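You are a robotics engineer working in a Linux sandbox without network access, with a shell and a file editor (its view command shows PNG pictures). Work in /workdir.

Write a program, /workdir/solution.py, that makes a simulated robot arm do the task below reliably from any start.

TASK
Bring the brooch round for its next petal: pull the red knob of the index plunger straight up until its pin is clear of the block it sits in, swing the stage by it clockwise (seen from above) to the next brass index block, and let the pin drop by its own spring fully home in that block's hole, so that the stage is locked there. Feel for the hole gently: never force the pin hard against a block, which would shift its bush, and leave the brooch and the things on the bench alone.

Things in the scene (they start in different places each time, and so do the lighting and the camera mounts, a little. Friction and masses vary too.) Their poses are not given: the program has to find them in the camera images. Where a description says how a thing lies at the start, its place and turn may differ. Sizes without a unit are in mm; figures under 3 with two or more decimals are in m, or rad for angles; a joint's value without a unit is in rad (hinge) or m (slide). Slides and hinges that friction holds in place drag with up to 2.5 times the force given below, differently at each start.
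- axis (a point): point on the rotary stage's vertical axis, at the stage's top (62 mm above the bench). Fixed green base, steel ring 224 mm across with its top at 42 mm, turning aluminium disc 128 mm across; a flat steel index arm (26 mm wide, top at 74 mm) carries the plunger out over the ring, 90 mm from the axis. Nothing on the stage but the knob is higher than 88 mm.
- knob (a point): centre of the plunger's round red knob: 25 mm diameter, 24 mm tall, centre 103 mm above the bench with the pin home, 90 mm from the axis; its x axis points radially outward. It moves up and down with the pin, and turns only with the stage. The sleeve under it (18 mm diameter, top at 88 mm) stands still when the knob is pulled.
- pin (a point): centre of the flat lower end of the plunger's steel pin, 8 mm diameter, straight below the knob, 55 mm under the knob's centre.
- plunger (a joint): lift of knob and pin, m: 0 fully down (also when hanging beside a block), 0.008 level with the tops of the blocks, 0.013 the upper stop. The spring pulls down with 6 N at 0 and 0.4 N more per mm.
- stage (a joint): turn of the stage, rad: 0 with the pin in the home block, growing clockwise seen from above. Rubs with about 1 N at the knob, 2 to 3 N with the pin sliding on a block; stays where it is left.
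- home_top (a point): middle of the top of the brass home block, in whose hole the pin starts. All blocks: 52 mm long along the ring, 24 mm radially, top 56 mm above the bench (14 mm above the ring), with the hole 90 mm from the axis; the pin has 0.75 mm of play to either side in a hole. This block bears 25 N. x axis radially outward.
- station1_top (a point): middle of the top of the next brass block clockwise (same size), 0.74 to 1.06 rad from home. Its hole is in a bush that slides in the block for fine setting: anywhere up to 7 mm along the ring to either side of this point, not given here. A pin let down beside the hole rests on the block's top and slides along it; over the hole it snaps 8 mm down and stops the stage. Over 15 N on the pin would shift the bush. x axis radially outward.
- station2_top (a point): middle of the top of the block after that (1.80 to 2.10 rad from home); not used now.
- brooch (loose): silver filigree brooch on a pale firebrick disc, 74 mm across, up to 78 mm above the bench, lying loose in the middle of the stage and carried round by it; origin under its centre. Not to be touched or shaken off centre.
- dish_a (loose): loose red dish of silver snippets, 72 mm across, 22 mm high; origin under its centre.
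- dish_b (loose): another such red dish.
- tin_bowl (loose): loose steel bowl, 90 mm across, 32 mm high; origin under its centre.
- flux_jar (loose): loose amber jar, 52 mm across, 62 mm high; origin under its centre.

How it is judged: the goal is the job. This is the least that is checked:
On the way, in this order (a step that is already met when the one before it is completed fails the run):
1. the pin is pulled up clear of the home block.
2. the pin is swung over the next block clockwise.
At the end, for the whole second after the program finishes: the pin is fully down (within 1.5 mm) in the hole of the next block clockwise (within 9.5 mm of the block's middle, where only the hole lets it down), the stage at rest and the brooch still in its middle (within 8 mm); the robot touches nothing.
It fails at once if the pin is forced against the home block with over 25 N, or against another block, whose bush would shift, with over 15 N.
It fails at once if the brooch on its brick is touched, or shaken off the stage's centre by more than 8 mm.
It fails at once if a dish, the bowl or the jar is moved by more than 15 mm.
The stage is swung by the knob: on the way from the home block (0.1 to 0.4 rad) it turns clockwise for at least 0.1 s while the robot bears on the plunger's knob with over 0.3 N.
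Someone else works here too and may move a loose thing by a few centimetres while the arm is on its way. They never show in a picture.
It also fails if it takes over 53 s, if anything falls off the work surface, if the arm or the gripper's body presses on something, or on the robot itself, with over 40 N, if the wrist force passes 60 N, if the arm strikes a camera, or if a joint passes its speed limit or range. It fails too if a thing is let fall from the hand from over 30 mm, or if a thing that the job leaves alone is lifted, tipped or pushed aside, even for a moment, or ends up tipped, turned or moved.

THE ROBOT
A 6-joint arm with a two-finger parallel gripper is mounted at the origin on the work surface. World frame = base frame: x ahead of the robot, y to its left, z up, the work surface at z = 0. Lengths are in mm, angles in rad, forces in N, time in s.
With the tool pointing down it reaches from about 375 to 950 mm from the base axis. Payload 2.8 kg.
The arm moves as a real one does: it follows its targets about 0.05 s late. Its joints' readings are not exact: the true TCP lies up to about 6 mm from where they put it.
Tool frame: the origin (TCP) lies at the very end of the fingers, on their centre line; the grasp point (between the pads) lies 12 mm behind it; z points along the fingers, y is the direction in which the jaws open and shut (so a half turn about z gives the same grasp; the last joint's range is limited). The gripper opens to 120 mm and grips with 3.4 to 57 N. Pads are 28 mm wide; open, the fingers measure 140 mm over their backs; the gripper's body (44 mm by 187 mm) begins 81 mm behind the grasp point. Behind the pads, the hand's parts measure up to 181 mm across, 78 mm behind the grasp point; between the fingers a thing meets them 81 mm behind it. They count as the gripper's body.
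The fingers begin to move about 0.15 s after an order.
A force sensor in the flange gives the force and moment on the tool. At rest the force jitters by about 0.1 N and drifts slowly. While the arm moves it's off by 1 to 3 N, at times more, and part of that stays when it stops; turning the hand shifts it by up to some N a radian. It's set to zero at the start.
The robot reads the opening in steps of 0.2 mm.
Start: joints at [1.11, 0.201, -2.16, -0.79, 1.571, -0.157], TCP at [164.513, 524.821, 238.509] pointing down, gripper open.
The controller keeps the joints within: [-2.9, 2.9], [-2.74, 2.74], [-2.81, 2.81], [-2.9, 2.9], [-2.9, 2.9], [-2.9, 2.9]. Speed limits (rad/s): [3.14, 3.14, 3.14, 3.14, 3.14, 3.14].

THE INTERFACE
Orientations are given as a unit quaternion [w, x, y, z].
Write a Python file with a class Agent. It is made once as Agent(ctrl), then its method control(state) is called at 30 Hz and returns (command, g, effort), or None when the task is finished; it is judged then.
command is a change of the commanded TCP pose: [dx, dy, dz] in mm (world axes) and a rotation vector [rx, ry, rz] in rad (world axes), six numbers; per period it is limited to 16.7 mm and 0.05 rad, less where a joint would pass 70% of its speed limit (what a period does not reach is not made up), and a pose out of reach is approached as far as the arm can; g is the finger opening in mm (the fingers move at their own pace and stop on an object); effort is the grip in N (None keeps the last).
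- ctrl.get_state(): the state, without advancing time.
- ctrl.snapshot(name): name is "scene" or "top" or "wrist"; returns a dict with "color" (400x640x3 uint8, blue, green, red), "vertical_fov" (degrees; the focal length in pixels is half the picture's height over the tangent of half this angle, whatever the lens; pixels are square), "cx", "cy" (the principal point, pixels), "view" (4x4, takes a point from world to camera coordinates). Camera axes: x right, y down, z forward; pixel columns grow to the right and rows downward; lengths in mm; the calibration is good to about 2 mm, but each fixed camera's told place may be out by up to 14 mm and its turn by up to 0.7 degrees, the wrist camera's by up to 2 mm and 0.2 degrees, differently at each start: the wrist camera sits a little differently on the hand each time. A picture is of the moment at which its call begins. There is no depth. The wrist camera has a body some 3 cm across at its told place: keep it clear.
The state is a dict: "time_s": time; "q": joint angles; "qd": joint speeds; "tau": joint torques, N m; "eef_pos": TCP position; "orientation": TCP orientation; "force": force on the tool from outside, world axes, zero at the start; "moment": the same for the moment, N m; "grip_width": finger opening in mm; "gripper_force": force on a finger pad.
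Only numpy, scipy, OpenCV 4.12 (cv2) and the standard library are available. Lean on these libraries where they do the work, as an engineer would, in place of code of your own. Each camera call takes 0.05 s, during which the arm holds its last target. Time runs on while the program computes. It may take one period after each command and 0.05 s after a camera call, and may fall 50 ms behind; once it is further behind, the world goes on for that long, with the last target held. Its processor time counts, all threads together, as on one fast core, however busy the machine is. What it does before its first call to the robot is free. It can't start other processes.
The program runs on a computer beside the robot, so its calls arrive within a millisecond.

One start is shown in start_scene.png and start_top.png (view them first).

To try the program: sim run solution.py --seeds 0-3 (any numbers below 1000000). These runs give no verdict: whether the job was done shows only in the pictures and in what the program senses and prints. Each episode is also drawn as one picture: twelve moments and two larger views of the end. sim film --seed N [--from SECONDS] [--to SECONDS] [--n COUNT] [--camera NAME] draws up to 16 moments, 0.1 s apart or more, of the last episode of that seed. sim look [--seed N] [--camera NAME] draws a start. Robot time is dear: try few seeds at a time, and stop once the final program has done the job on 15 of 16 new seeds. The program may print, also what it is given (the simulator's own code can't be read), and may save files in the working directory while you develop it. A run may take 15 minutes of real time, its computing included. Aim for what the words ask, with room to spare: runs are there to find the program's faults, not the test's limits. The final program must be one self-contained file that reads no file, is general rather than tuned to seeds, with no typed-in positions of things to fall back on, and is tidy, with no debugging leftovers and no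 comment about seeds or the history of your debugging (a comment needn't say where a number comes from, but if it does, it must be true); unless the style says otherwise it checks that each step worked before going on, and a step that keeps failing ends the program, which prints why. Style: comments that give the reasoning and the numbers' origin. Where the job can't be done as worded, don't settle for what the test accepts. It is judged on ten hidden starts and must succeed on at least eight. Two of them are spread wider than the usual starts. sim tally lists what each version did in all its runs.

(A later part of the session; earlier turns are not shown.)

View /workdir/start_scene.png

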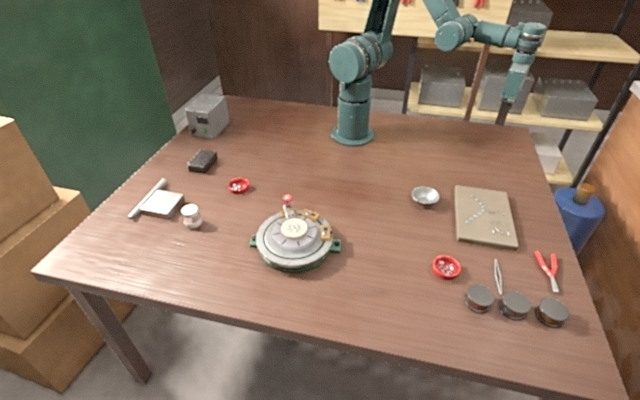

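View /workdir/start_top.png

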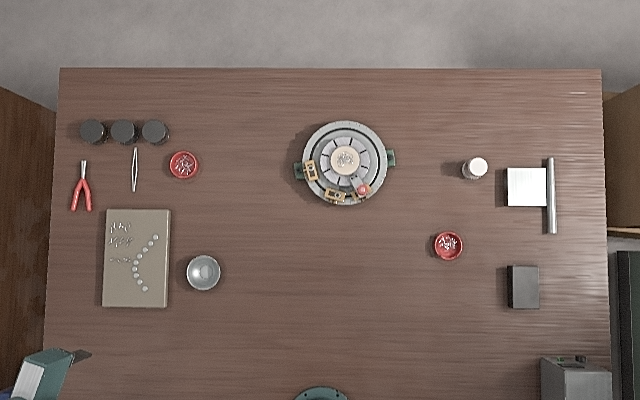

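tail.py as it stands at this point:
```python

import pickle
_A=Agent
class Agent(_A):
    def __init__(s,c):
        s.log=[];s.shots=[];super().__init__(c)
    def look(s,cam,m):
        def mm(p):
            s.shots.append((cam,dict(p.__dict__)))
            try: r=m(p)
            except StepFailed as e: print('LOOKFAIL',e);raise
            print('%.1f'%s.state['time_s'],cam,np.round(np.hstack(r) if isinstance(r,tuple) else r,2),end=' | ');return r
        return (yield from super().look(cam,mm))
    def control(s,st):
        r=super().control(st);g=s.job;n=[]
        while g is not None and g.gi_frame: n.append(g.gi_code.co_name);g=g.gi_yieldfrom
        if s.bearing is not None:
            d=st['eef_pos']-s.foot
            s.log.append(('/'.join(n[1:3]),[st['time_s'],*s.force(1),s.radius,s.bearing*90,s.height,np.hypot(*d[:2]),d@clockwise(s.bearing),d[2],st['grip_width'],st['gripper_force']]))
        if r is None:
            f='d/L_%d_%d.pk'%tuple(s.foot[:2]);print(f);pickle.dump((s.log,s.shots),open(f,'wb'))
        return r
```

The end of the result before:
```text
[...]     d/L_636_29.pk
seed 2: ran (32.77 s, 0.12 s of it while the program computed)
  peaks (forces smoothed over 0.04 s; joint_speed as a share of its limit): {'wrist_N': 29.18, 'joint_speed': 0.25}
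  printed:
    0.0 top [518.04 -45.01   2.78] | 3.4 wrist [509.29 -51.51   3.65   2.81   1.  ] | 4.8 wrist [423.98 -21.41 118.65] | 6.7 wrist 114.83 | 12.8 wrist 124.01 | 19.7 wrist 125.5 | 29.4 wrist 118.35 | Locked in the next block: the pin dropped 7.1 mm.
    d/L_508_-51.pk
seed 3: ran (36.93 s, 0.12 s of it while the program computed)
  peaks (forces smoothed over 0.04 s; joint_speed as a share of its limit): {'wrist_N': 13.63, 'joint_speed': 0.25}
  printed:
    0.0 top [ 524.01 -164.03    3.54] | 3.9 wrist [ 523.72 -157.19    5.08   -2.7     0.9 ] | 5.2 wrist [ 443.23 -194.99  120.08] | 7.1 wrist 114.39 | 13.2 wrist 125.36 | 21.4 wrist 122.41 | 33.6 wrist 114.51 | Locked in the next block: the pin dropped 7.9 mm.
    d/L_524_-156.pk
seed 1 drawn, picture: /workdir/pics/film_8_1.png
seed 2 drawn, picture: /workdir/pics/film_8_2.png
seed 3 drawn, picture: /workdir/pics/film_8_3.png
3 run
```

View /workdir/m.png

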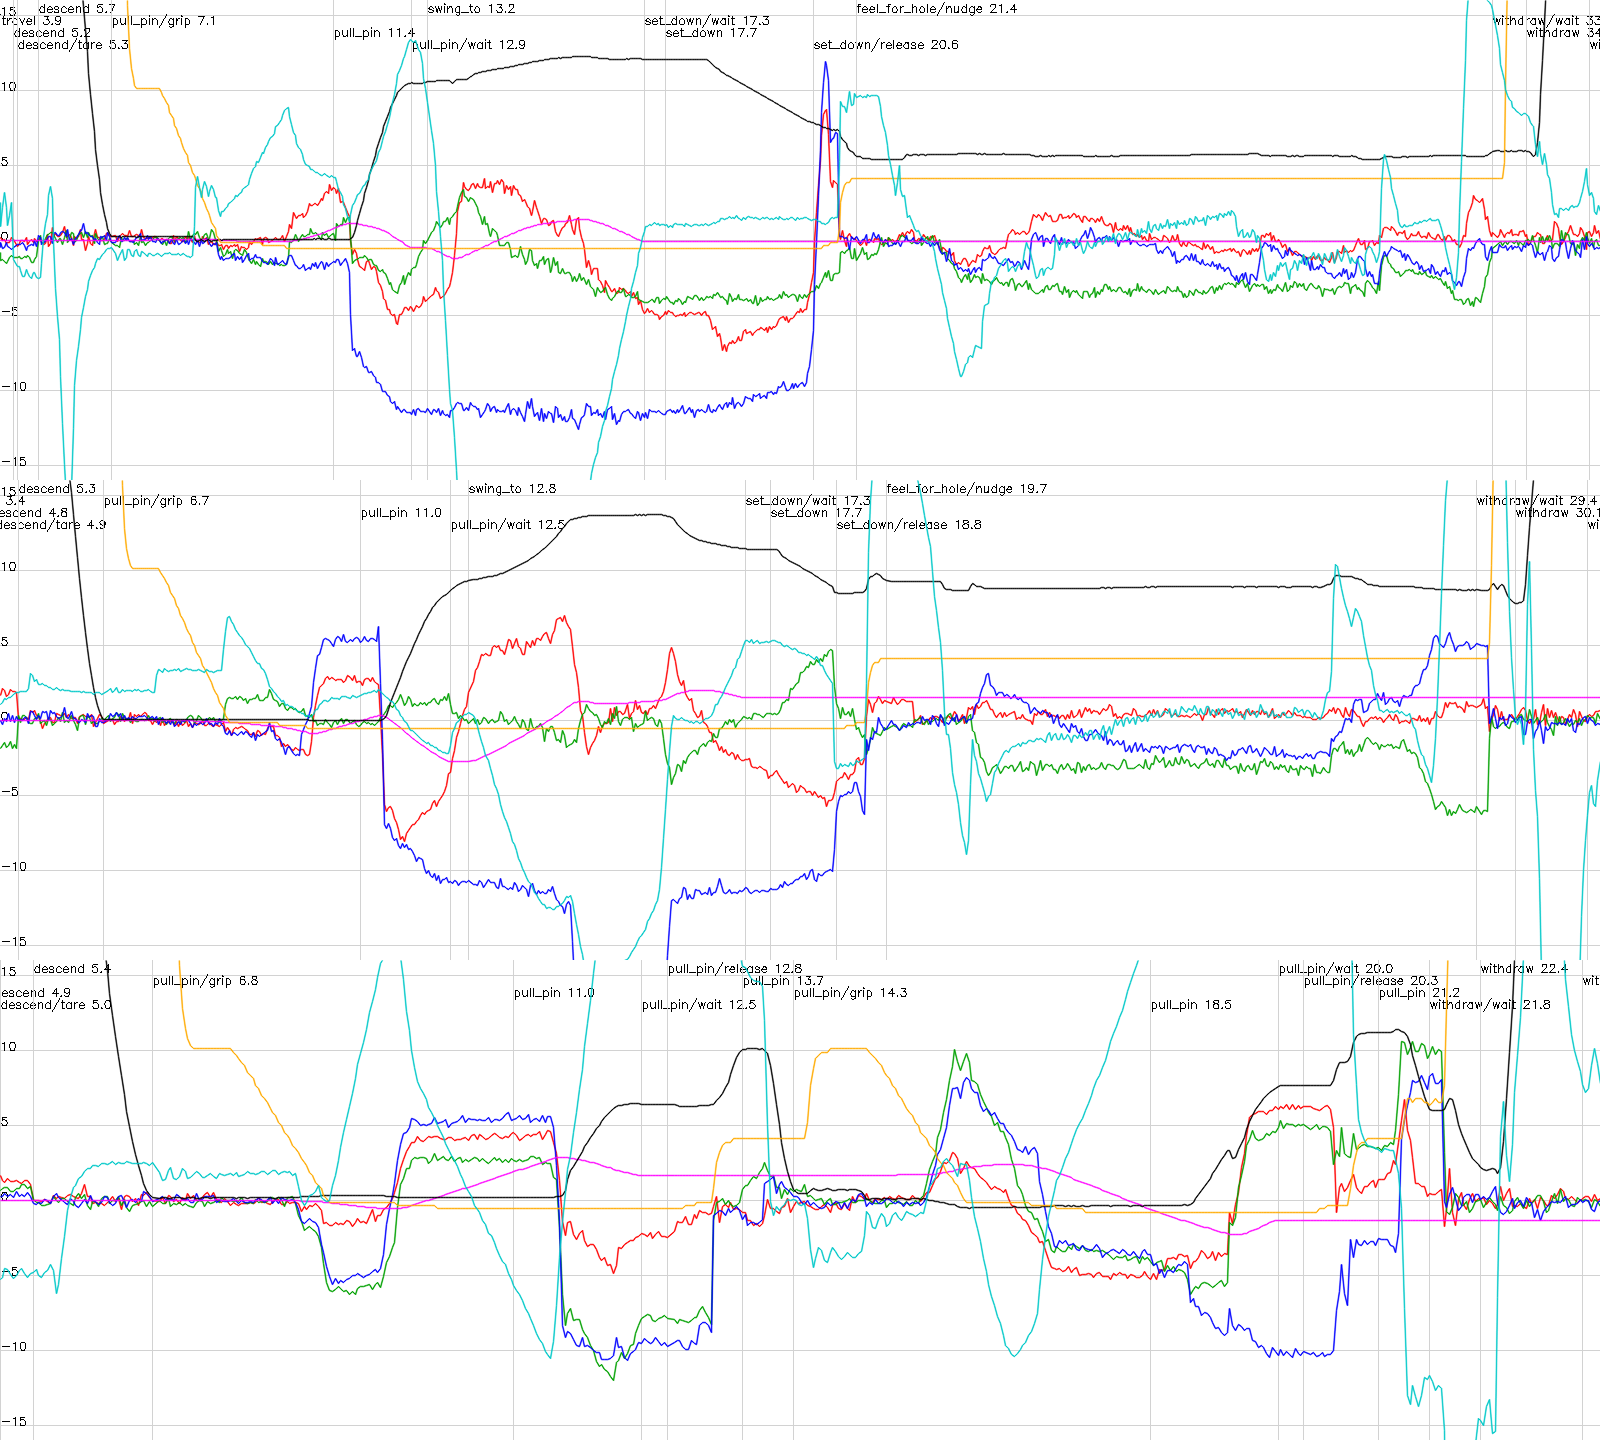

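```bash
cd /workdir; sed -i "s/st\['gripper_force'\]\]))/st['gripper_force']],st,s.position.copy(),s.turn.as_quat()))/" tail.py; cat solution.py tail.py > dbg.py; sim run dbg.py --seeds 1 | head -5
cat > id.py <<'E'
import pickle,sys,numpy as np,cv2
from scipy.spatial.transform import Rotation as R
from scipy.optimize import least_squares
np.set_printoptions(precision=1,suppress=True,linewidth=220,floatmode='fixed',sign=' ')
L,_=pickle.load(open(sys.argv[1],'rb'))
def fk(q,p):
    R1=R.from_euler('z',q[0]);R2=R1*R.from_euler('y',q[1]);R3=R2*R.from_euler('y',-q[2]);R4=R3*R.from_euler('y',q[3]-np.pi/2)
    R5=R4*R.from_euler('x',S*(q[4]-np.pi/2));R6=R5*R.from_euler('z',-q[5])*R.from_euler('x',np.pi)
    return R1.apply([0,p[0],p[1]])+R2.apply([0,0,p[2]])+R3.apply([0,0,p[3]])+R4.apply([p[4],0,0])+R5.apply([0,0,-p[5]]),R6
st=[l[2] for l in L[::10]]
for S in(1,-1):
    e=max((fk(s['q'],np.ones(6))[1]*R.from_quat(np.roll(s['orientation'],-1)).inv()).magnitude() for s in st);print(S,e)
    if e<2e-3:break
r=least_squares(lambda p:np.hstack([fk(s['q'],p)[0]-s['eef_pos'] for s in st]),np.ones(6)*100);print(r.x,abs(r.fun).max())
for l in L[int(sys.argv[2]):int(sys.argv[3]):int(sys.argv[4])]:
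    s=l[2]
    def f(q):
        a,b=fk(q,r.x);return np.r_[a-l[3],300*(b*R.from_quat(l[4]).inv()).as_rotvec()]
    qt=least_squares(f,s['q']).x
    F=lambda v:' '.join('%5.1f'%x for x in v)
    print('%.2f'%s['time_s'],'F',F(l[1][1:4]),'|e',F(l[3]-s['eef_pos']),'|qe',F(1e3*(qt-s['q'])),'|q',F(1e3*(s['q']-L[220][2]['q'])),'|tau',F(s['tau']-L[220][2]['tau']))
E
python3 id.py d/L_636_29.pk 170 440 3
```

```text
seed 1: ran (25.11 s, 0.11 s of it while the program computed)
  peaks (forces smoothed over 0.04 s; joint_speed as a share of its limit): {'wrist_N': 15.95, 'joint_speed': 0.3}
  printed:
    0.0 top [627.2   47.47   4.05] | 3.5 wrist [636.32  28.68   4.98  -2.2    0.88] | 4.9 wrist [583.38 -43.62 119.98] | 6.8 wrist 114.3 | 12.8 wrist 120.3 | 20.3 wrist 122.07 | Stopped: the knob came up only 7.8 mm.
    d/L_636_29.pk
1 6.543596277224294e-16
[  86.2  329.9  419.3  369.0  200.0  240.1] 5.684341886080801e-13
5.92 F   0.1   0.4  -0.5 |e  -0.0  -0.3  -4.0 |qe  -0.5   9.9  -0.9 -10.4   0.0   0.3 |q  -0.1 -79.4   5.4  84.6   0.0  -0.5 |tau  -0.1   6.7   1.6  -0.5   0.0   0.4
6.03 F   0.3  -0.4  -0.2 |e   0.0  -0.3  -3.9 |qe  -0.6   9.9  -0.9 -10.7   0.0  -0.3 |q  -0.0 -67.7   4.2  72.1  -0.0   0.0 |tau  -0.1   6.3   1.4  -0.5  -0.0   0.2
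6.12 F  -0.2  -0.1  -0.1 |e   0.0  -0.3  -3.7 |qe  -0.6   9.6  -0.8 -10.6   0.1  -0.3 |q  -0.0 -55.6   3.1  59.0  -0.0   0.0 |tau   0.0   5.8   1.4  -0.4  -0.0   0.3
6.22 F  -0.4   0.2   0.2 |e   0.0  -0.4  -3.5 |qe  -0.6   9.1  -0.6 -10.1   0.0  -0.3 |q   0.0 -43.4   2.2  45.9  -0.0   0.0 |tau   0.0   5.2   1.1  -0.5  -0.0   0.2
6.33 F   0.2  -0.1  -0.4 |e   0.1  -0.4  -3.1 |qe  -0.6   8.3  -0.5  -9.1   0.0  -0.3 |q   0.0 -31.8   1.4  33.6   0.0   0.0 |tau  -0.1   4.6   1.0  -0.5   0.0   0.1
6.42 F  -0.7  -0.4   0.3 |e   0.0  -0.4  -2.7 |qe  -0.6   7.1  -0.3  -7.7   0.0  -0.3 |q   0.0 -21.4   0.8  22.6   0.0   0.0 |tau   0.0   4.0   0.7  -0.5  -0.0   0.1
6.53 F   0.2  -0.8  -0.0 |e   0.1  -0.4  -2.1 |qe  -0.6   5.5  -0.2  -6.0   0.0  -0.3 |q   0.0 -12.5   0.4  13.4  -0.0   0.0 |tau   0.0   3.5   0.7  -0.4   0.1   0.1
6.62 F  -0.3  -0.3   0.1 |e   0.0  -0.3  -1.3 |qe  -0.6   3.7  -0.1  -4.1   0.0  -0.3 |q   0.0  -5.8   0.2   6.4  -0.0   0.0 |tau   0.0   3.0   0.6  -0.5   0.0   0.1
6.72 F   0.5  -0.4   0.4 |e   0.1  -0.3  -0.6 |qe  -0.6   1.7  -0.0  -2.0   0.0  -0.3 |q  -0.0  -1.5   0.0   1.9  -0.0   0.0 |tau  -0.0   2.7   0.6  -0.4   0.0   0.1
6.88 F  -0.1  -0.0   0.1 |e  -0.0  -0.3  -0.1 |qe  -0.6   0.3   0.0  -0.3   0.0  -0.3 |q  -0.0  -0.0  -0.0   0.1   0.0   0.0 |tau   0.1   2.4   0.5  -0.4  -0.1   0.1
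6.97 F   0.3   0.1   0.1 |e   0.0  -0.3  -0.1 |qe  -0.6   0.3   0.1  -0.3   0.0  -0.3 |q  -0.0   0.0  -0.1   0.0  -0.0   0.0 |tau  -0.0   2.0   0.5  -0.4   0.0   0.1
7.08 F   0.0  -0.3   0.4 |e  -0.1  -0.3  -0.2 |qe  -0.6   0.4  -0.0  -0.2   0.0  -0.3 |q   0.0  -0.0   0.0  -0.0  -0.0   0.0 |tau   0.0   1.7   0.3  -0.4   0.0   0.1
7.17 F  -0.0  -0.3  -0.0 |e  -0.0  -0.3  -0.1 |qe  -0.6   0.3   0.0  -0.2   0.0  -0.3 |q   0.0   0.0  -0.0   0.0   0.0   0.0 |tau  -0.0   1.4   0.3  -0.3   0.0   0.1
7.28 F   0.3  -0.5  -0.1 |e  -0.0  -0.3  -0.1 |qe  -0.6   0.3   0.0  -0.2   0.0  -0.3 |q   0.0  -0.0  -0.0  -0.0   0.0   0.0 |tau  -0.0   1.1   0.2  -0.2  -0.0   0.0
7.38 F   0.1  -0.1   0.0 |e  -0.1  -0.3  -0.2 |qe  -0.6   0.3   0.0  -0.2   0.0  -0.3 |q  -0.0  -0.0   0.0  -0.0   0.0  -0.0 |tau   0.1   0.7   0.2  -0.2  -0.0   0.0
7.47 F   0.2  -0.2   0.3 |e  -0.0  -0.3  -0.1 |qe  -0.6   0.3   0.0  -0.2   0.0  -0.3 |q  -0.0  -0.0  -0.0   0.0  -0.0   0.0 |tau   0.0   0.4   0.1  -0.1  -0.0   0.1
7.58 F  -0.1  -0.1  -0.1 |e  -0.0  -0.3  -0.1 |qe  -0.6   0.3   0.0  -0.2   0.0  -0.3 |q  -0.0  -0.0  -0.0  -0.0   0.0   0.0 |tau   0.0   0.2   0.0  -0.1  -0.0   0.0
7.67 F  -0.1  -0.0  -0.1 |e  -0.0  -0.3  -0.1 |qe  -0.6   0.3   0.0  -0.2   0.0  -0.3 |q   0.0  -0.0  -0.0  -0.0  -0.0   0.0 |tau  -0.0  -0.1  -0.0   0.1  -0.0   0.1
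7.78 F  -0.3  -0.0  -0.1 |e  -0.0  -0.3  -0.1 |qe  -0.6   0.3   0.1  -0.2   0.0  -0.3 |q   0.0   0.0  -0.0  -0.0   0.0   0.0 |tau   0.1  -0.4  -0.1   0.1  -0.0   0.0
7.88 F  -0.2  -0.1  -0.2 |e  -0.0  -0.3  -0.1 |qe  -0.6   0.4   0.1  -0.2   0.0  -0.3 |q   0.0  -0.0  -0.0  -0.0   0.0   0.0 |tau   0.2  -0.7  -0.1   0.2  -0.0   0.0
7.97 F  -0.2  -0.2  -0.2 |e  -0.0  -0.3  -0.1 |qe  -0.5   0.4   0.1  -0.2   0.0  -0.4 |q  -0.0   0.0   0.0   0.0  -0.0   0.0 |tau   0.2  -0.8  -0.1   0.2  -0.0   0.0
8.07 F  -0.2  -0.1   0.0 |e   0.0  -0.3  -0.1 |qe  -0.5   0.4   0.1  -0.2   0.0  -0.4 |q   0.0  -0.0  -0.0  -0.0   0.0   0.0 |tau   0.1  -1.2  -0.0   0.3  -0.0  -0.1
8.18 F  -0.3   0.2   0.2 |e   0.0  -0.3  -0.1 |qe  -0.5   0.4   0.1  -0.2   0.0  -0.4 |q  -0.0  -0.0  -0.0  -0.0   0.0   0.0 |tau   0.1  -1.3  -0.0   0.3  -0.1  -0.1
8.28 F   0.0   0.2  -0.2 |e  -0.0  -0.3  -0.1 |qe  -0.5   0.4   0.1  -0.2   0.0  -0.4 |q   0.0  -0.0  -0.0  -0.0  -0.0   0.0 |tau   0.2  -1.6   0.0   0.4  -0.1  -0.1
8.38 F  -0.1   0.2  -0.0 |e   0.0  -0.3  -0.2 |qe  -0.5   0.4   0.1  -0.2   0.0  -0.4 |q   0.0  -0.0  -0.0  -0.0   0.0   0.0 |tau   0.2  -1.8   0.1   0.5  -0.0  -0.2
8.47 F  -0.2  -0.3  -0.2 |e   0.0  -0.3  -0.1 |qe  -0.5   0.4   0.1  -0.1   0.1  -0.3 |q   0.0   0.0  -0.0  -0.0  -0.0   0.0 |tau   0.3  -1.8   0.0   0.5  -0.1  -0.1
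8.57 F  -0.4  -2.0  -1.5 |e  -0.1  -0.1  -0.2 |qe  -0.4   0.3  -0.0   0.2   0.4  -0.9 |q  -0.1   0.1   0.3  -0.3  -0.3   0.0 |tau   0.3  -1.7   0.1   0.4  -0.0  -0.1
8.68 F  -0.5  -2.0  -1.5 |e  -0.0  -0.1  -0.3 |qe  -0.4   0.5   0.3   0.4   0.5  -1.9 |q  -0.1   0.1   0.3  -0.3  -0.5   0.0 |tau   0.4  -1.4   0.6   0.7   0.0  -0.6
8.78 F  -0.7  -3.1  -3.0 |e  -0.0  -0.0  -0.3 |qe  -0.4   0.5   0.4   0.6   0.8  -3.1 |q  -0.2   0.1   0.5  -0.3  -0.8  -0.0 |tau   0.5  -1.3   1.2   1.0   0.1  -1.2
8.88 F  -1.7  -6.0  -5.1 |e   0.0   0.1  -0.3 |qe  -0.3   0.6   0.7   1.2   1.0  -3.8 |q  -0.3   0.3   0.8  -0.5  -1.0  -1.8 |tau   0.6  -0.6   2.2   1.4   0.3  -1.3
8.97 F  -1.6  -5.8  -5.6 |e   0.3  -0.0  -0.3 |qe  -0.4   0.9   1.5   1.6   1.0  -4.4 |q  -0.3   0.3   0.8  -0.5  -1.0  -4.2 |tau   0.5   0.7   3.7   1.7   0.1  -1.3
9.07 F  -1.4  -6.0  -5.3 |e   0.6  -0.1  -0.3 |qe  -0.4   1.2   2.3   2.1   1.2  -4.5 |q  -0.3   0.3   0.7  -0.5  -1.1  -7.2 |tau   0.3   1.8   5.1   1.9   0.2  -1.4
9.18 F  -1.5  -6.3  -5.1 |e   0.9  -0.2  -0.3 |qe  -0.5   1.5   3.2   2.6   1.3  -4.5 |q  -0.4   0.3   0.7  -0.5  -1.2 -10.3 |tau   0.1   3.0   6.6   2.3   0.2  -1.4
9.28 F  -1.5  -5.8  -5.1 |e   1.1  -0.2  -0.3 |qe  -0.5   1.8   3.9   3.1   1.4  -4.5 |q  -0.4   0.3   0.7  -0.5  -1.3 -13.4 |tau  -0.2   4.3   8.2   2.5   0.2  -1.4
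9.38 F  -0.6  -6.0  -4.8 |e   1.4  -0.3  -0.3 |qe  -0.6   2.1   4.7   3.5   1.5  -4.5 |q  -0.4   0.3   0.7  -0.5  -1.4 -16.3 |tau  -0.3   5.3   9.5   2.8   0.2  -1.3
9.47 F  -1.0  -5.8  -4.6 |e   1.7  -0.4  -0.3 |qe  -0.7   2.4   5.4   3.9   1.6  -4.4 |q  -0.4   0.3   0.7  -0.4  -1.6 -19.3 |tau  -0.6   6.4  11.0   3.1   0.2  -1.4
9.57 F  -0.2  -3.8  -0.6 |e   1.8  -0.4  -0.2 |qe  -0.8   2.3   5.9   4.6   1.8  -4.0 |q  -0.4   0.5   0.7  -0.8  -1.7 -22.2 |tau  -0.9   4.5  13.6   3.8   0.4  -1.4
9.68 F   1.2  -0.5   2.6 |e   1.8  -0.4  -0.2 |qe  -0.9   2.2   5.9   4.6   2.1  -2.8 |q  -0.4   0.8   1.1  -0.6  -2.0 -24.8 |tau  -1.3   5.6  15.3   5.1   0.5  -1.4
9.78 F   3.2   2.1   4.5 |e   1.3  -0.3  -0.2 |qe  -1.0   1.6   4.5   3.9   2.6  -0.5 |q  -0.4   1.2   2.2  -0.1  -2.6 -26.7 |tau  -2.0   5.5  16.6   5.9   0.9  -1.4
9.88 F   3.9   2.9   5.3 |e   1.0  -0.2  -0.2 |qe  -1.2   1.3   2.7   1.8   3.1   1.0 |q  -0.4   1.4   3.4   1.8  -3.0 -27.1 |tau  -2.9   6.0  16.4   5.6   1.4  -1.1
9.97 F   3.9   2.8   5.0 |e   0.7  -0.2  -0.2 |qe  -1.4   1.0   2.1   1.3   3.1   2.2 |q  -0.4   1.4   3.5   1.8  -3.1 -27.2 |tau  -3.4   5.4  15.7   5.5   1.3  -0.7
10.07 F   4.2   2.6   5.1 |e   0.5  -0.3  -0.2 |qe  -1.6   0.8   1.4   1.0   3.2   3.3 |q  -0.4   1.4   3.5   1.8  -3.1 -27.1 |tau  -4.1   4.4  14.6   5.2   1.3  -0.2
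10.18 F   4.1   2.8   5.2 |e   0.3  -0.4  -0.2 |qe  -1.8   0.6   0.9   0.6   3.1   4.4 |q  -0.4   1.4   3.5   1.8  -3.1 -27.2 |tau  -4.6   3.6  13.4   5.0   1.3   0.2
10.28 F   4.2   2.7   4.8 |e   0.1  -0.5  -0.2 |qe  -2.0   0.3   0.3   0.2   3.1   4.9 |q  -0.4   1.4   3.5   1.8  -3.1 -26.4 |tau  -5.2   2.7  12.3   4.9   1.3   0.3
10.38 F   4.0   2.8   5.2 |e  -0.1  -0.5  -0.1 |qe  -2.3   0.1  -0.3  -0.1   3.2   5.2 |q  -0.4   1.4   3.5   1.8  -3.1 -25.6 |tau  -5.8   1.8  11.3   4.5   1.3   0.3
10.47 F   4.2   2.7   5.2 |e  -0.3  -0.6  -0.2 |qe  -2.5  -0.1  -0.9  -0.5   3.2   5.4 |q  -0.4   1.4   3.5   1.8  -3.2 -24.7 |tau  -6.4   0.9  10.1   4.3   1.4   0.4
10.57 F   4.3   2.8   5.4 |e  -0.5  -0.7  -0.2 |qe  -2.7  -0.3  -1.5  -0.9   3.2   5.6 |q  -0.4   1.4   3.5   1.9  -3.2 -23.8 |tau  -7.0   0.1   8.9   4.1   1.3   0.4
10.68 F   4.3   2.8   5.3 |e  -0.7  -0.8  -0.2 |qe  -2.9  -0.5  -2.1  -1.2   3.2   5.9 |q  -0.4   1.4   3.5   1.9  -3.2 -22.9 |tau  -7.7  -0.9   7.8   3.9   1.3   0.4
10.78 F   4.3   2.6   5.2 |e  -0.9  -0.9  -0.1 |qe  -3.2  -0.8  -2.7  -1.6   3.2   6.0 |q  -0.4   1.4   3.5   1.9  -3.2 -22.0 |tau  -8.2  -1.8   6.7   3.7   1.3   0.5
10.88 F   4.1   2.8   5.3 |e  -1.1  -1.0  -0.2 |qe  -3.4  -1.0  -3.3  -2.0   3.2   6.3 |q  -0.3   1.4   3.5   1.9  -3.2 -21.1 |tau  -8.9  -2.7   5.5   3.4   1.3   0.5
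10.97 F   4.2   2.5   5.8 |e  -1.4  -1.1  -0.2 |qe  -3.6  -1.2  -3.9  -2.3   3.2   6.5 |q  -0.3   1.4   3.5   1.9  -3.2 -20.2 |tau  -9.4  -3.5   4.5   3.2   1.3   0.5
11.07 F   4.3   2.6   5.4 |e  -1.6  -1.1  -0.1 |qe  -3.9  -1.6  -4.4  -2.6   3.3   6.7 |q  -0.3   1.4   3.5   1.8  -3.2 -19.3 |tau -10.1  -4.5   3.3   3.0   1.3   0.7
11.18 F   4.3   2.6   5.4 |e  -1.8  -1.2   0.2 |qe  -4.1  -2.5  -5.0  -2.2   3.3   6.9 |q  -0.4   1.4   3.5   1.9  -3.2 -18.4 |tau -10.7  -8.0   2.2   3.0   1.3   0.6
11.28 F   4.3   2.9   5.4 |e  -2.0  -1.3   0.7 |qe  -4.3  -4.1  -5.6  -1.2   3.3   7.2 |q  -0.3   1.4   3.5   1.9  -3.2 -17.6 |tau -11.3 -13.9   1.1   3.3   1.3   0.6
11.38 F   4.1   2.3   5.6 |e  -2.2  -1.4   1.4 |qe  -4.6  -6.2  -6.2   0.3   3.3   7.4 |q  -0.3   1.4   3.5   1.9  -3.2 -16.6 |tau -11.9 -22.0  -0.0   4.2   1.3   0.7
11.47 F   4.6   2.4   5.6 |e  -2.4  -1.5   2.3 |qe  -4.8  -8.7  -6.6   2.4   3.3   7.4 |q  -0.3   1.4   3.4   1.8  -3.2 -15.7 |tau -12.6 -31.9   0.5   5.3   1.3   0.7
11.57 F   1.3  -1.8  -1.5 |e  -1.9  -2.0   3.2 |qe  -5.1 -10.3  -5.8   3.7   2.3   4.8 |q  -0.2   0.2   2.3   3.1  -2.2 -12.7 |tau -15.1 -32.9   0.3   5.7   1.5   0.4
11.68 F  -1.5  -7.6  -8.8 |e  -1.4  -2.3   3.2 |qe  -5.1  -9.5  -4.4   3.9   1.5   0.1 |q  -0.3  -3.2   1.9   6.3  -1.4 -11.3 |tau -18.3 -33.9  -0.5   5.7   1.6   0.2
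11.78 F  -2.6  -7.9  -9.7 |e  -1.0  -2.5   3.1 |qe  -5.1  -8.8  -3.4   4.1   1.3  -3.9 |q  -0.4  -6.4   2.0   9.9  -1.3 -11.2 |tau -18.5 -34.5   1.7   5.8   1.7  -1.3
11.88 F  -2.7  -8.9  -9.7 |e  -0.6  -2.7   3.3 |qe  -5.2  -8.7  -2.3   4.6   1.3  -5.1 |q  -0.4  -9.1   2.2  13.1  -1.2 -14.3 |tau -18.7 -34.2   4.1   5.9   1.7  -1.3
11.97 F  -3.0 -10.0 -10.1 |e  -0.1  -2.8   3.5 |qe  -5.2  -8.4  -1.1   5.1   1.2  -6.4 |q  -0.4 -11.6   2.4  16.3  -1.2 -17.8 |tau -18.8 -33.9   6.7   6.2   1.7  -1.3
12.07 F  -4.0 -11.0 -10.6 |e   0.4  -3.0   3.6 |qe  -5.3  -8.0   0.4   5.6   1.1  -8.0 |q  -0.5 -14.0   2.6  19.3  -1.0 -21.7 |tau -19.1 -33.6   9.8   6.4   1.7  -1.5
12.18 F  -4.3 -11.7 -10.6 |e   1.0  -3.2   3.8 |qe  -5.3  -7.5   1.8   6.1   0.9  -9.3 |q  -0.5 -15.9   2.9  22.1  -0.9 -26.0 |tau -19.2 -33.3  13.0   6.7   1.6  -1.7
12.28 F  -3.2 -10.7  -9.9 |e   1.8  -3.2   4.1 |qe  -5.3  -7.0   2.9   5.2   1.5  -7.0 |q  -0.4 -17.4   3.5  25.7  -1.5 -34.1 |tau -19.1 -32.9  13.3   6.3   1.6  -1.2
12.38 F  -2.8 -10.2 -10.7 |e   2.3  -3.4   4.4 |qe  -5.4  -6.9   3.3   3.9   1.5  -7.9 |q  -0.5 -18.1   4.6  29.0  -1.4 -38.4 |tau -19.3 -33.9  13.9   6.1   1.6  -1.5
12.47 F  -2.5  -8.9  -9.9 |e   2.7  -3.5   4.6 |qe  -5.4  -6.6   3.8   2.8   1.5  -8.6 |q  -0.5 -18.4   5.5  31.4  -1.5 -42.6 |tau -19.6 -33.9  14.6   5.8   1.6  -1.6
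12.57 F  -2.3  -7.8  -9.2 |e   2.8  -3.5   4.6 |qe  -5.5  -6.4   3.4   1.5   1.6  -6.3 |q  -0.5 -18.4   6.2  33.0  -1.6 -46.4 |tau -19.6 -32.9  14.7   5.8   1.7  -1.7
12.68 F  -2.5  -8.0  -9.5 |e   2.7  -3.5   4.6 |qe  -5.4  -6.4   3.2   1.3   1.6  -5.6 |q  -0.5 -18.4   6.4  33.2  -1.6 -47.0 |tau -19.6 -33.1  14.9   5.7   1.6  -1.8
12.78 F  -2.5  -7.9  -9.7 |e   2.7  -3.5   4.6 |qe  -5.4  -6.5   3.2   1.3   1.6  -5.6 |q  -0.5 -18.4   6.4  33.2  -1.6 -47.1 |tau -19.6 -33.2  14.9   5.7   1.7  -1.8
12.93 F  -2.1  -7.9  -9.5 |e   2.8  -3.5   4.6 |qe  -5.5  -6.5   3.3   1.3   1.6  -5.6 |q  -0.5 -18.3   6.4  33.2  -1.6 -47.1 |tau -19.5 -33.1  14.8   5.7   1.7  -1.8
13.03 F  -1.5  -8.0  -9.8 |e   2.9  -3.3   4.7 |qe  -5.4  -6.5   3.4   1.1   2.2  -1.7 |q  -0.5 -18.3   6.2  33.4  -2.2 -51.0 |tau -19.5 -33.1  14.8   5.7   1.7  -1.2
13.12 F  -1.6  -8.0  -9.3 |e   2.9  -3.4   4.7 |qe  -5.4  -6.5   3.4   1.1   2.2  -1.7 |q  -0.5 -18.3   6.2  33.5  -2.2 -51.0 |tau -19.5 -33.1  14.9   5.7   1.6  -1.1
13.22 F  -0.7  -7.4  -8.3 |e   3.0  -3.3   4.7 |qe  -5.4  -6.4   3.5   1.0   2.5  -2.0 |q  -0.5 -18.4   6.2  33.5  -2.5 -50.7 |tau -19.6 -33.1  14.9   5.8   1.6  -1.2
13.32 F  -1.0  -7.8  -8.4 |e   2.9  -3.2   4.7 |qe  -5.4  -6.4   3.4   1.1   2.7  -2.0 |q  -0.6 -18.4   6.3  33.4  -2.7 -50.7 |tau -19.6 -33.2  14.9   5.7   1.6  -1.2
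13.43 F   0.3  -0.2  -0.9 |e   3.0  -4.2   4.4 |qe  -6.1  -5.4   4.2   1.0   0.4  -1.9 |q   0.2 -19.5   5.5  33.5  -0.4 -50.7 |tau -20.9 -32.0  15.5   5.8   1.6  -1.3
13.53 F  -0.3  -0.3  -1.1 |e   2.7  -3.5   3.5 |qe  -4.9  -3.8   3.9   0.5   0.2  -1.9 |q  -1.0 -21.0   5.7  34.1  -0.2 -50.8 |tau -19.6 -30.7  18.4   5.6   1.6  -1.4
13.62 F  -0.7  -0.5  -0.6 |e   1.6  -2.3   2.0 |qe  -3.2  -2.0   2.3  -0.2   0.1  -1.2 |q  -2.7 -22.8   7.3  34.7  -0.0 -51.4 |tau -19.9 -30.5  16.6   5.5   1.6  -1.4
13.72 F  -0.8   0.7  -1.3 |e   0.9  -1.5   0.9 |qe  -2.0  -0.5   1.3  -0.7  -0.4  -0.6 |q  -3.9 -24.1   8.3  35.0   0.4 -52.1 |tau -20.0 -30.2  16.7   5.7   1.6  -1.3
13.82 F  -1.4   1.3  -1.5 |e   0.9  -1.3  -0.4 |qe  -1.5   2.7   1.2  -4.0  -1.0  -0.7 |q  -4.5 -24.2   8.3  35.1   1.1 -52.0 |tau -20.6 -24.2  17.4   4.6   1.6  -1.4
13.93 F  -1.8   1.8  -1.5 |e   0.9  -1.3  -2.7 |qe  -1.3   8.7   0.8 -10.4  -1.5  -0.7 |q  -4.7 -24.2   8.3  35.2   1.5 -52.0 |tau -21.1   1.4  17.6   0.9   1.5  -1.4
14.03 F   0.0   1.9   1.2 |e   0.1  -0.8  -5.2 |qe  -1.0  13.5   0.2 -13.0  -0.5  -0.5 |q  -4.9 -21.7   8.7  30.1   0.5 -52.1 |tau -21.2   9.8  17.2  -0.6   1.2  -1.4
14.12 F  -0.8   0.8   0.4 |e  -0.3  -0.4  -4.4 |qe  -0.6  10.8  -0.2  -9.7  -0.4  -0.1 |q  -5.3 -12.3   8.9  19.9   0.4 -52.6 |tau -20.5   5.0  16.3  -0.6   1.0  -1.3
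14.22 F  -0.5   0.7   0.8 |e  -0.2  -0.2  -2.4 |qe  -0.3   6.1  -0.5  -6.3  -0.3  -0.1 |q  -5.6  -3.4   8.9  12.1   0.3 -52.6 |tau -20.1   2.3  15.6  -0.5   1.0  -1.2
14.32 F  -0.4   0.6   0.3 |e  -0.1  -0.2  -0.7 |qe  -0.3   1.8  -0.5  -2.5  -0.2  -0.1 |q  -5.7   1.7   9.0   7.5   0.2 -52.6 |tau -19.9   1.3  15.0  -0.5   0.9  -1.1
14.43 F  -0.2   0.6  -0.2 |e  -0.2  -0.2  -0.4 |qe  -0.3   1.0  -0.5  -1.5  -0.1  -0.1 |q  -5.6   2.6   9.0   6.5   0.2 -52.6 |tau -19.6   3.6  14.6  -0.6   0.9  -1.2
14.53 F  -0.4   0.3  -0.4 |e  -0.4  -0.0  -0.6 |qe  -0.2   0.9  -0.7  -0.8   0.0  -0.1 |q  -5.7   2.6   9.2   5.8   0.0 -52.6 |tau -19.3   4.0  14.1  -0.4   0.9  -1.2
14.62 F  -0.6   0.0  -0.5 |e  -0.4  -0.1  -0.6 |qe  -0.3   0.9  -0.6  -0.5  -0.0  -0.1 |q  -5.7   2.6   9.1   5.5   0.0 -52.6 |tau -18.9   4.6  13.5  -0.4   0.9  -1.1
14.72 F  -0.5  -0.0  -0.2 |e  -0.5  -0.1  -0.8 |qe  -0.3   1.0  -0.7  -0.5  -0.0  -0.1 |q  -5.6   2.5   9.2   5.5   0.1 -52.6 |tau -18.5   5.4  12.9  -0.4   0.9  -1.1
14.82 F  -0.2  -0.3  -0.1 |e  -0.4  -0.0  -0.7 |qe  -0.2   1.0  -0.6  -0.5   0.0  -0.1 |q  -5.7   2.6   9.1   5.5  -0.0 -52.6 |tau -18.3   6.1  12.3  -0.4   0.9  -1.1
14.93 F  -0.2  -0.1  -0.2 |e  -0.5  -0.0  -0.7 |qe  -0.3   0.9  -0.7  -0.5   0.0  -0.1 |q  -5.7   2.6   9.1   5.5  -0.0 -52.6 |tau -17.9   6.7  11.7  -0.4   0.9  -1.1
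```

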